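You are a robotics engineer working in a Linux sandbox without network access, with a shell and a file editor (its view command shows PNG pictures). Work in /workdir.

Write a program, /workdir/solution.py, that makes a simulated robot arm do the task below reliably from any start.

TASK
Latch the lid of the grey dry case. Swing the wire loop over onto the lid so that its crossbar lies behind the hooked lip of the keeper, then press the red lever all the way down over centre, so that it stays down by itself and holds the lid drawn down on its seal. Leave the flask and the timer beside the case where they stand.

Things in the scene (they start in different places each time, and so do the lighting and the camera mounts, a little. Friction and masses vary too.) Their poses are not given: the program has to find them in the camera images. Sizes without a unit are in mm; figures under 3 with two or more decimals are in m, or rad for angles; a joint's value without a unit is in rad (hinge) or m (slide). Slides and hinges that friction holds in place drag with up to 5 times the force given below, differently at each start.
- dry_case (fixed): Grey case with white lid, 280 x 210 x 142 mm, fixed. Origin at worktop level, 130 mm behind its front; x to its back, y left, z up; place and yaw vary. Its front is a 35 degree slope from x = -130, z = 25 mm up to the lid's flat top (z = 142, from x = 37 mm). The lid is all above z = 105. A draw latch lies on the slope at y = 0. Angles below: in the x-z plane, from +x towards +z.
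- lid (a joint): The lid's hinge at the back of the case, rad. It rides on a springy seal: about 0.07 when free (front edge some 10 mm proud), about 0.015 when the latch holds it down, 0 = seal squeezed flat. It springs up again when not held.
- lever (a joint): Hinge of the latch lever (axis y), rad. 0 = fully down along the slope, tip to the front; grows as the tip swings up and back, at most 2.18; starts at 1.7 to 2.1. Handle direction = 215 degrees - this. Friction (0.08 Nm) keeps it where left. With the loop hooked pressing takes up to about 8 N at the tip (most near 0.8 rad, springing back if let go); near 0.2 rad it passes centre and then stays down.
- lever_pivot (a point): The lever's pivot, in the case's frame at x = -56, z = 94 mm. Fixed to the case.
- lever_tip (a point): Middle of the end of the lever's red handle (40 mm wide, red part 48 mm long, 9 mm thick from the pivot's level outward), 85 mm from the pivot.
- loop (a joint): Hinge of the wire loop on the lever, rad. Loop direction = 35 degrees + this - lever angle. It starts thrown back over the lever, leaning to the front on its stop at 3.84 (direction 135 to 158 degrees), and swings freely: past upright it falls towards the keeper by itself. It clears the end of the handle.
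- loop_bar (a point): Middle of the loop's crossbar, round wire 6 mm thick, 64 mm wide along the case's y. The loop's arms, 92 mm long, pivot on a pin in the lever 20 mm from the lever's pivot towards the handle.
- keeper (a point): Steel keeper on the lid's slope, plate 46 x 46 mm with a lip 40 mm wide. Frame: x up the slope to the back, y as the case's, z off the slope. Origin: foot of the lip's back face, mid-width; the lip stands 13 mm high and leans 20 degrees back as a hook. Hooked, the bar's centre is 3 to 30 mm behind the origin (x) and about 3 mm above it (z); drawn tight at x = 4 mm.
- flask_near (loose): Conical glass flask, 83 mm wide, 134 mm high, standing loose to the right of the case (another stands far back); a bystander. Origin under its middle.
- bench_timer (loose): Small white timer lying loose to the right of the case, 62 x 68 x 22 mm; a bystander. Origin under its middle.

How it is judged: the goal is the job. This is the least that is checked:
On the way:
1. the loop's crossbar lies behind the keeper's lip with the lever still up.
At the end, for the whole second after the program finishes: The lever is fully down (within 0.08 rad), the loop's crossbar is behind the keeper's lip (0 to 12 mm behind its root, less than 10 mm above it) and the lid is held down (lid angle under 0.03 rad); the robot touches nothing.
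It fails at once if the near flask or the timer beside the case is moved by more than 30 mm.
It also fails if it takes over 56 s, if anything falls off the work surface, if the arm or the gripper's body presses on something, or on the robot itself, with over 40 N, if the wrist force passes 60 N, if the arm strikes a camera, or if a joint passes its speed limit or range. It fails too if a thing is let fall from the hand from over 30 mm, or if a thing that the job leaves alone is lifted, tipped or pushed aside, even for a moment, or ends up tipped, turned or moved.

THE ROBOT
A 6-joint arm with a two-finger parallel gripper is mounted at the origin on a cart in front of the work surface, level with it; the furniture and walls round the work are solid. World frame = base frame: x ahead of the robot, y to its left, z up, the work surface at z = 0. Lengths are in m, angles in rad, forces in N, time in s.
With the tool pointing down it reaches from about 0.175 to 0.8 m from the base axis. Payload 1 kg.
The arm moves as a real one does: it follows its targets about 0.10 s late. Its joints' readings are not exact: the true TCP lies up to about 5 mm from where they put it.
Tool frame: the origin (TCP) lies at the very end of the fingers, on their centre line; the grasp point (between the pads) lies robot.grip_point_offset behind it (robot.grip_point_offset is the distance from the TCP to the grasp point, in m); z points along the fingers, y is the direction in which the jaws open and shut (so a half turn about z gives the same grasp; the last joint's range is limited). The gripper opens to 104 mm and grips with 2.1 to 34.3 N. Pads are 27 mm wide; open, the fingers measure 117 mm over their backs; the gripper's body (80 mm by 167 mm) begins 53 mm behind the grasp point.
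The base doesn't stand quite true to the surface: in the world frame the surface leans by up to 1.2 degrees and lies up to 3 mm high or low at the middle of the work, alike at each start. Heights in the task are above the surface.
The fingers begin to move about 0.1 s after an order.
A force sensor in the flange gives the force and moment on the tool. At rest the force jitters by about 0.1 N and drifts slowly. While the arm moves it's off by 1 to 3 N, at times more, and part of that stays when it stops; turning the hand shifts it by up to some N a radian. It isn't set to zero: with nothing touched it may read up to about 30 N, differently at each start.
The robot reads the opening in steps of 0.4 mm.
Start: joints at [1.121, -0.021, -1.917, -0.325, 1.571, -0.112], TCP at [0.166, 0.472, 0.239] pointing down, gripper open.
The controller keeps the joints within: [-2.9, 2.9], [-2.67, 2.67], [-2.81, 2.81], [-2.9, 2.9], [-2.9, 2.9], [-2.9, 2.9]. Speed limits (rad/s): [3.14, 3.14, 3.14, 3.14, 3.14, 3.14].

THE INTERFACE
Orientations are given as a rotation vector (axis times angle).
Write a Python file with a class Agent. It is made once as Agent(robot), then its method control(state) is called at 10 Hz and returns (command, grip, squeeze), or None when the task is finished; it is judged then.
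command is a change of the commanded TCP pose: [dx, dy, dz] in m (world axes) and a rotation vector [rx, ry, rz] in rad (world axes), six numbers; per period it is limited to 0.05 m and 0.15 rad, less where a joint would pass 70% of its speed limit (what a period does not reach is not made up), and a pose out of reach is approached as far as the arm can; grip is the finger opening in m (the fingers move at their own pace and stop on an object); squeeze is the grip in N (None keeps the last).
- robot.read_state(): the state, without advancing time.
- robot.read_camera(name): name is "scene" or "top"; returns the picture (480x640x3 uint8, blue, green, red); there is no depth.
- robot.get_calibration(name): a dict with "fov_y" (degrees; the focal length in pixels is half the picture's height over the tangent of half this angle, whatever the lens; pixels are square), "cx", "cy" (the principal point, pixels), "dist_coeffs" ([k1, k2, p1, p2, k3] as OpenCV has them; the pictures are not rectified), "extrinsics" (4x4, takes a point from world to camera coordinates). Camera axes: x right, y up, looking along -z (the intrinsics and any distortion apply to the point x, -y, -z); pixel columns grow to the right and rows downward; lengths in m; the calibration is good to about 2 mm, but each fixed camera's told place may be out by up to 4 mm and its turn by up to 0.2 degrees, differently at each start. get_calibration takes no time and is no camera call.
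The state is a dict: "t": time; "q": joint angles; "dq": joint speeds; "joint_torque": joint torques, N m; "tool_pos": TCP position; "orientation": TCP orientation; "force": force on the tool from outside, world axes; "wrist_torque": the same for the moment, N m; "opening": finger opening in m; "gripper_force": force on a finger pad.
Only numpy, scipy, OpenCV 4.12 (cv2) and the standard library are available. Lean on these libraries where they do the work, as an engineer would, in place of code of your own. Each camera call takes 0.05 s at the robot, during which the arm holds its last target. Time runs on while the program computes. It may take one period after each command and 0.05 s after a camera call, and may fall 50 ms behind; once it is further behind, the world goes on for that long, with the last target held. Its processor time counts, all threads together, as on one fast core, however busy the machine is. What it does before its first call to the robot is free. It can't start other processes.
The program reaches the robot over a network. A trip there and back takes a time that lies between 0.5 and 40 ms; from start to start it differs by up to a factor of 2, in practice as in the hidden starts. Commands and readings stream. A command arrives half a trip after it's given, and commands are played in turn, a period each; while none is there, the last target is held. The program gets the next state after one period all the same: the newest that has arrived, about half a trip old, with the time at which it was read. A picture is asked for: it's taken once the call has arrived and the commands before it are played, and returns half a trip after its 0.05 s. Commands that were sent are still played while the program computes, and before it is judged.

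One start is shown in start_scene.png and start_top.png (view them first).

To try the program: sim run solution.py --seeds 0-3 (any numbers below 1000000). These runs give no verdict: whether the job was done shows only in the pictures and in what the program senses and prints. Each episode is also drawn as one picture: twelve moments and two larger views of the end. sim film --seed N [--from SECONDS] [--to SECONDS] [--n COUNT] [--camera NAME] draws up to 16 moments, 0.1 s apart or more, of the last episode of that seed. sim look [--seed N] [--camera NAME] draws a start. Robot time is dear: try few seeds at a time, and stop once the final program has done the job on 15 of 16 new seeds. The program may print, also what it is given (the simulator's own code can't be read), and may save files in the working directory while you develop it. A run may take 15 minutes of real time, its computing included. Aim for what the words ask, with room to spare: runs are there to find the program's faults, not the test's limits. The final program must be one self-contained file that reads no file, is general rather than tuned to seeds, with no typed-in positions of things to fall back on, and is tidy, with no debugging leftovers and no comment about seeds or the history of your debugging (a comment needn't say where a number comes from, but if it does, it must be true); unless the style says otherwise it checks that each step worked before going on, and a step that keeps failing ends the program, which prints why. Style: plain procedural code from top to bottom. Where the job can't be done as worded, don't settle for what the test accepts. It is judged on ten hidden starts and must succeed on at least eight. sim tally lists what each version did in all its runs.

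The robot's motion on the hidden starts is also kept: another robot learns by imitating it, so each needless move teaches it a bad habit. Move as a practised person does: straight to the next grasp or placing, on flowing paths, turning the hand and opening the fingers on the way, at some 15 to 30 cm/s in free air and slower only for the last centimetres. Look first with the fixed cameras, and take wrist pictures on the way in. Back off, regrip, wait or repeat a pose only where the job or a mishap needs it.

View /workdir/start_scene.png

View /workdir/start_top.png

```bash
cd /workdir; ls -la; sim --help; sim run --help; sim look --help; sim film --help; nproc; python3 -V
```

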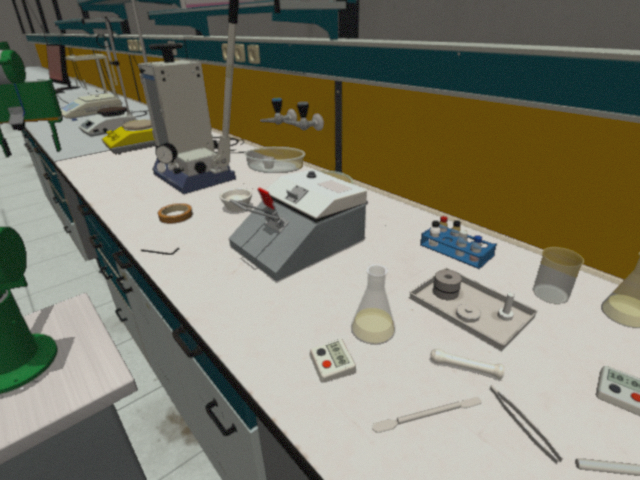

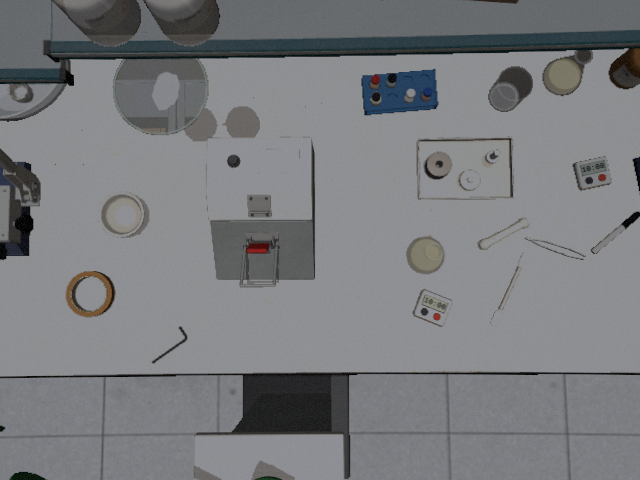

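```text
total 884
drwxr-xr-x  3 agent agent   4096 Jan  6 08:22 .
drwxr-xr-x 23 root  root    4096 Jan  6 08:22 ..
drwxr-xr-x  2 agent agent   4096 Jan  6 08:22 pics
-rw-r--r--  1 agent agent 469731 Jan  1  1970 start_scene.png
-rw-r--r--  1 agent agent 418706 Jan  1  1970 start_top.png
usage: sim [-h] {run,look,film,tally} ...

positional arguments:
  {run,look,film,tally}

options:
  -h, --help            show this help message and exit
usage: sim run [-h] [--seeds SEEDS] [--film] program

positional arguments:
  program

options:
  -h, --help     show this help message and exit
  --seeds SEEDS
  --film
usage: sim look [-h] [--seed SEED] [--camera CAMERA]

options:
  -h, --help       show this help message and exit
  --seed SEED
  --camera CAMERA
usage: sim film [-h] [--seed SEED] [--from START] [--to STOP] [--n N]
                [--camera CAMERA]

options:
  -h, --help       show this help message and exit
  --seed SEED
  --from START
  --to STOP
  --n N
  --camera CAMERA
4
Python 3.13.15
```

```bash
cd /workdir; mkdir -p d; cat > probe.py <<'E'
import numpy as np, cv2, pickle, time, os
class Agent:
    def __init__(s, robot):
        s.r=robot
        d={}
        for n in ('scene','top'):
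            d[n]=[robot.read_camera(n) for i in range(2)]
            d['c'+n]=robot.get_calibration(n)
        d['s']=robot.read_state()
        print(d['cscene'],d['ctop'],d['s'],robot.grip_point_offset, [a for a in dir(robot) if a[0]!='_'])
        pickle.dump(d,open('d/p%d.pkl'%(time.time()*1000),'wb'))
    def control(s,st): return None
E
sim run probe.py --seeds 0-5; ls d pics; sim look --seed 1; sim tally
```

```text
seed 0: ran (1.52 s)
  peaks (forces smoothed over 0.04 s; joint_speed as a share of its limit): {'wrist_N': 0.26, 'joint_speed': 0.0}
  printed:
    {'fov_y': 62.84548847560294, 'cx': 320.69217767376165, 'cy': 236.681323782931, 'dist_coeffs': array([-0.0269353,  0.       ,  0.       ,  0.       ,  0.       ]), 'extrinsics': array([[ 0.73813528, -0.67344999, -0.04026679, -0.52333009],
           [ 0.3560483 ,  0.33816018,  0.87113564, -0.23659301],
           [-0.57304966, -0.65735287,  0.48938868, -0.66263469],
           [ 0.        ,  0.        ,  0.        ,  1.        ]])} {'fov_y': 40.61019734906874, 'cx': 324.6105580690199, 'cy': 232.24478634887458, 'dist_coeffs': array([0.06280287, 0.        , 0.        , 0.        , 0.        ]), 'extrinsics': array([[ 0.00406517, -0.99995955, -0.00802366, -0.13151842],
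           [ 0.99613609,  0.00334545,  0.08775936, -0.59986716],
           [-0.08772897, -0.00834942,  0.99610939, -1.36577392],
           [ 0.        ,  0.        ,  0.        ,  1.        ]])} {'t': 0.2167, 'q': array([ 1.12334243, -0.01916458, -1.92029659, -0.32009227,  1.57248297,
           -0.11187874]), 'dq': array([-1.13830821e-06,  1.03829069e-04, -1.96491504e-03,  1.91577663e-03,
            1.06658946e-03, -4.19362210e-04]), 'joint_torque': array([-0.1220881 , -8.50011826,  9.06375372, -1.7832301 , -0.02643439,
            0.0143138 ]), 'tool_pos': array([0.16343131, 0.4702387 , 0.23510634]), 'orientation': array([ 2.55836338,  1.81720917, -0.01534253]), 'force': array([  5.68175269,  11.14849069, -18.66935962]), 'wrist_torque': array([ 0.27472955, -0.34356806, -0.12000605]), 'gripper_force': 0.0, 'opening': 0.10371599999999999} 0.0115 ['IKError', 'get_calibration', 'grip_point_offset', 'read_camera', 'read_state']
seed 1: ran (1.52 s)
  peaks (forces smoothed over 0.04 s; joint_speed as a share of its limit): {'wrist_N': 0.26, 'joint_speed': 0.0}
  printed:
    {'fov_y': 62.84548847560294, 'cx': 320.69217767376165, 'cy': 236.681323782931, 'dist_coeffs': array([-0.0269353,  0.       ,  0.       ,  0.       ,  0.       ]), 'extrinsics': array([[ 0.73860719, -0.67395325, -0.01569831, -0.53553737],
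           [ 0.33908292,  0.35128404,  0.87270974, -0.24204424],
           [-0.58265101, -0.64991272,  0.48798695, -0.63756131],
           [ 0.        ,  0.        ,  0.        ,  1.        ]])} {'fov_y': 40.61019734906874, 'cx': 324.6105580690199, 'cy': 232.24478634887458, 'dist_coeffs': array([0.06280287, 0.        , 0.        , 0.        , 0.        ]), 'extrinsics': array([[-0.01933332, -0.9998079 , -0.00322342, -0.13846535],
           [ 0.9978265 , -0.01949794,  0.06294528, -0.57110777],
           [-0.06299603, -0.00199947,  0.99801177, -1.37625529],
           [ 0.        ,  0.        ,  0.        ,  1.        ]])} {'t': 0.2167, 'q': array([ 1.12333896, -0.01916266, -1.92031693, -0.32008558,  1.57246263,
           -0.11189348]), 'dq': array([-0.00056889,  0.00095774, -0.00136537,  0.00213304, -0.00143989,
            0.00016232]), 'joint_torque': array([-1.17065589e-01, -8.51352822e+00,  9.03128134e+00, -1.81969125e+00,
           -3.68116325e-02, -5.13869699e-03]), 'tool_pos': array([0.16343328, 0.47022916, 0.23509413]), 'orientation': array([ 2.55832712,  1.81720524, -0.01536667]), 'force': array([  1.52796537, -10.64889344,  -4.58211305]), 'wrist_torque': array([-0.12247106,  0.04287952, -0.12677316]), 'gripper_force': 0.0, 'opening': 0.10371599999999999} 0.0115 ['IKError', 'get_calibration', 'grip_point_offset', 'read_camera', 'read_state']
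seed 2: ran (1.52 s)
  peaks (forces smoothed over 0.04 s; joint_speed as a share of its limit): {'wrist_N': 0.26, 'joint_speed': 0.0}
  printed:
    {'fov_y': 62.84548847560294, 'cx': 320.69217767376165, 'cy': 236.681323782931, 'dist_coeffs': array([-0.0269353,  0.       ,  0.       ,  0.       ,  0.       ]), 'extrinsics': array([[ 0.74273405, -0.66953097, -0.00862555, -0.53542439],
           [ 0.33928058,  0.36520755,  0.866898  , -0.22087063],
           [-0.57726494, -0.64680115,  0.49841094, -0.6682296 ],
           [ 0.        ,  0.        ,  0.        ,  1.        ]])} {'fov_y': 40.61019734906874, 'cx': 324.6105580690199, 'cy': 232.24478634887458, 'dist_coeffs': array([0.06280287, 0.        , 0.        , 0.        , 0.        ]), 'extrinsics': array([[-0.02911795, -0.99946789, -0.01469947, -0.12442224],
           [ 0.99606818, -0.03024355,  0.08326773, -0.58776768],
           [-0.08366799, -0.01221709,  0.99641879, -1.39359658],
           [ 0.        ,  0.        ,  0.        ,  1.        ]])} {'t': 0.2167, 'q': array([ 1.12334159, -0.01916716, -1.92031894, -0.32008522,  1.5724691 ,
           -0.11188821]), 'dq': array([-0.0003469 , -0.00187613, -0.00346634,  0.00082659,  0.00107939,
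            0.00031324]), 'joint_torque': array([-0.11801603, -8.51146253,  9.04817943, -1.79978423, -0.03535496,
           -0.01047653]), 'tool_pos': array([0.16343048, 0.4702294 , 0.2350953 ]), 'orientation': array([ 2.55833497,  1.81720567, -0.01536868]), 'force': array([ -0.59211331,  -3.99520999, -15.91475563]), 'wrist_torque': array([ 0.14675314,  0.22386492, -0.06053586]), 'gripper_force': 0.0, 'opening': 0.10371599999999999} 0.0115 ['IKError', 'get_calibration', 'grip_point_offset', 'read_camera', 'read_state']
seed 3: ran (1.52 s)
  peaks (forces smoothed over 0.04 s; joint_speed as a share of its limit): {'wrist_N': 0.26, 'joint_speed': 0.0}
  printed:
    {'fov_y': 62.84548847560294, 'cx': 320.69217767376165, 'cy': 236.681323782931, 'dist_coeffs': array([-0.0269353,  0.       ,  0.       ,  0.       ,  0.       ]), 'extrinsics': array([[ 0.76511222, -0.64381319,  0.01038547, -0.52867284],
           [ 0.30643133,  0.37825596,  0.87351146, -0.2227888 ],
           [-0.56630657, -0.66515186,  0.48669279, -0.66564105],
           [ 0.        ,  0.        ,  0.        ,  1.        ]])} {'fov_y': 40.61019734906874, 'cx': 324.6105580690199, 'cy': 232.24478634887458, 'dist_coeffs': array([0.06280287, 0.        , 0.        , 0.        , 0.        ]), 'extrinsics': array([[-0.01264607, -0.99981525, -0.01447552, -0.13284022],
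           [ 0.99741666, -0.01363683,  0.07052696, -0.58253161],
           [-0.07071133, -0.01354624,  0.99740484, -1.39538217],
           [ 0.        ,  0.        ,  0.        ,  1.        ]])} {'t': 0.2167, 'q': array([ 1.12333825, -0.01916523, -1.92031116, -0.3200837 ,  1.57247017,
           -0.11187553]), 'dq': array([-0.00230832,  0.00192844, -0.00048883,  0.00195149, -0.00080853,
            0.00013807]), 'joint_torque': array([-1.36030170e-01, -8.51755284e+00,  9.05431639e+00, -1.80214031e+00,
           -1.23678706e-02,  6.70607868e-03]), 'tool_pos': array([0.16343283, 0.47023099, 0.235098  ]), 'orientation': array([ 2.55835197,  1.81718692, -0.01536354]), 'force': array([4.97466504, 0.29910926, 0.77460897]), 'wrist_torque': array([ 0.00536304, -0.06545482, -0.03219975]), 'gripper_force': 0.0, 'opening': 0.10371599999999999} 0.0115 ['IKError', 'get_calibration', 'grip_point_offset', 'read_camera', 'read_state']
seed 4: ran (1.52 s)
  peaks (forces smoothed over 0.04 s; joint_speed as a share of its limit): {'wrist_N': 0.26, 'joint_speed': 0.0}
  printed:
    {'fov_y': 62.84548847560294, 'cx': 320.69217767376165, 'cy': 236.681323782931, 'dist_coeffs': array([-0.0269353,  0.       ,  0.       ,  0.       ,  0.       ]), 'extrinsics': array([[ 0.73658949, -0.67628423, -0.00869268, -0.53589146],
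           [ 0.3570612 ,  0.37792115,  0.85421479, -0.23284193],
           [-0.57440684, -0.63230946,  0.51984761, -0.65333459],
           [ 0.        ,  0.        ,  0.        ,  1.        ]])} {'fov_y': 40.61019734906874, 'cx': 324.6105580690199, 'cy': 232.24478634887458, 'dist_coeffs': array([0.06280287, 0.        , 0.        , 0.        , 0.        ]), 'extrinsics': array([[-3.15351653e-02, -9.99495308e-01, -3.82931200e-03,
            -1.33132470e-01],
           [ 9.95469457e-01, -3.17515157e-02,  8.96236698e-02,
            -6.11000397e-01],
           [-8.97000239e-02, -9.85665892e-04,  9.95968340e-01,
            -1.35768683e+00],
           [ 0.00000000e+00,  0.00000000e+00,  0.00000000e+00,
             1.00000000e+00]])} {'t': 0.225, 'q': array([ 1.12334569, -0.01916876, -1.92030848, -0.32008699,  1.57247828,
           -0.11188795]), 'dq': array([ 1.14749994e-03, -2.92377246e-05, -8.49148144e-04, -4.57020934e-03,
           -1.34252182e-03, -8.06447016e-04]), 'joint_torque': array([-0.1271868 , -8.5236052 ,  9.05736455, -1.83588057, -0.02435544,
           -0.01399235]), 'tool_pos': array([0.16342845, 0.47023424, 0.23510162]), 'orientation': array([ 2.55834354,  1.81721909, -0.01535673]), 'force': array([-12.83281688,  -1.32025849,  -3.60298874]), 'wrist_torque': array([-0.00169627,  0.40233822, -0.1544486 ]), 'gripper_force': 0.0, 'opening': 0.10371599999999999} 0.0115 ['IKError', 'get_calibration', 'grip_point_offset', 'read_camera', 'read_state']
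seed 5: ran (1.52 s)
  peaks (forces smoothed over 0.04 s; joint_speed as a share of its limit): {'wrist_N': 0.26, 'joint_speed': 0.0}
  printed:
    {'fov_y': 62.84548847560294, 'cx': 320.69217767376165, 'cy': 236.681323782931, 'dist_coeffs': array([-0.0269353,  0.       ,  0.       ,  0.       ,  0.       ]), 'extrinsics': array([[ 0.72442598, -0.68889185, -0.02519941, -0.52678815],
           [ 0.33598747,  0.3209268 ,  0.88550461, -0.26680552],
           [-0.60192974, -0.64994923,  0.46394674, -0.62215074],
           [ 0.        ,  0.        ,  0.        ,  1.        ]])} {'fov_y': 40.61019734906874, 'cx': 324.6105580690199, 'cy': 232.24478634887458, 'dist_coeffs': array([0.06280287, 0.        , 0.        , 0.        , 0.        ]), 'extrinsics': array([[-0.01850269, -0.9997983 , -0.00781084, -0.13385826],
           [ 0.99528685, -0.01916187,  0.09506266, -0.59360112],
           [-0.09519316, -0.00601511,  0.99544065, -1.38704817],
           [ 0.        ,  0.        ,  0.        ,  1.        ]])} {'t': 0.2167, 'q': array([ 1.12334121, -0.01917305, -1.92030301, -0.32009121,  1.57246385,
           -0.11188469]), 'dq': array([ 0.00042649,  0.00059833,  0.00053905,  0.00059076,  0.00018682,
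           -0.0009377 ]), 'joint_torque': array([-1.05599881e-01, -8.49277048e+00,  9.06388729e+00, -1.79215273e+00,
           -1.19189045e-02,  6.70859997e-03]), 'tool_pos': array([0.16343434, 0.47023451, 0.23510715]), 'orientation': array([ 2.55834585,  1.81720601, -0.01532654]), 'force': array([  2.45355205, -13.83495602,  -2.70969954]), 'wrist_torque': array([-0.77500106, -0.25683256,  0.54943085]), 'gripper_force': 0.0, 'opening': 0.10371599999999999} 0.0115 ['IKError', 'get_calibration', 'grip_point_offset', 'read_camera', 'read_state']
6 run
d:
p1799223864636.pkl
p1799223864812.pkl
p1799223864874.pkl
p1799223864912.pkl
p1799223876529.pkl
p1799223877027.pkl

pics:
picture: /workdir/pics/look_1.png
version 1, probe.py: 6 runs, on seeds 0-5; peak wrist force 0 N, highest fall 0 mm, largest shift of a thing to be left alone 0 mm
The program as it stands hasn't run.
```

```bash
cd /workdir; cat > v.py <<'E'
import pickle,glob,cv2,numpy as np
R=[];S=[]
for f in sorted(glob.glob('d/p*.pkl')):
    d=pickle.load(open(f,'rb'))
    R.append(cv2.resize(d['top'][0][110:330,170:390],None,fx=3,fy=3,interpolation=cv2.INTER_CUBIC))
    S.append(cv2.resize(d['scene'][0][140:305,210:375],None,fx=4,fy=4,interpolation=cv2.INTER_CUBIC))
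    print(np.std(d['top'][0].astype(float)-d['top'][1]))
cv2.imwrite('a.png',np.vstack([np.hstack(R[:3]),np.hstack(R[3:6])]))
cv2.imwrite('b.png',np.vstack([np.hstack(S[:3]),np.hstack(S[3:6])]))
E
python3 v.py
```

View /workdir/a.png

View /workdir/b.png

View /workdir/pics/look_1.png

```text
2.1348170724560873
2.058022665489053
2.10768191367765
2.1437336992213103
2.260569186023314
2.1709121855569586
```

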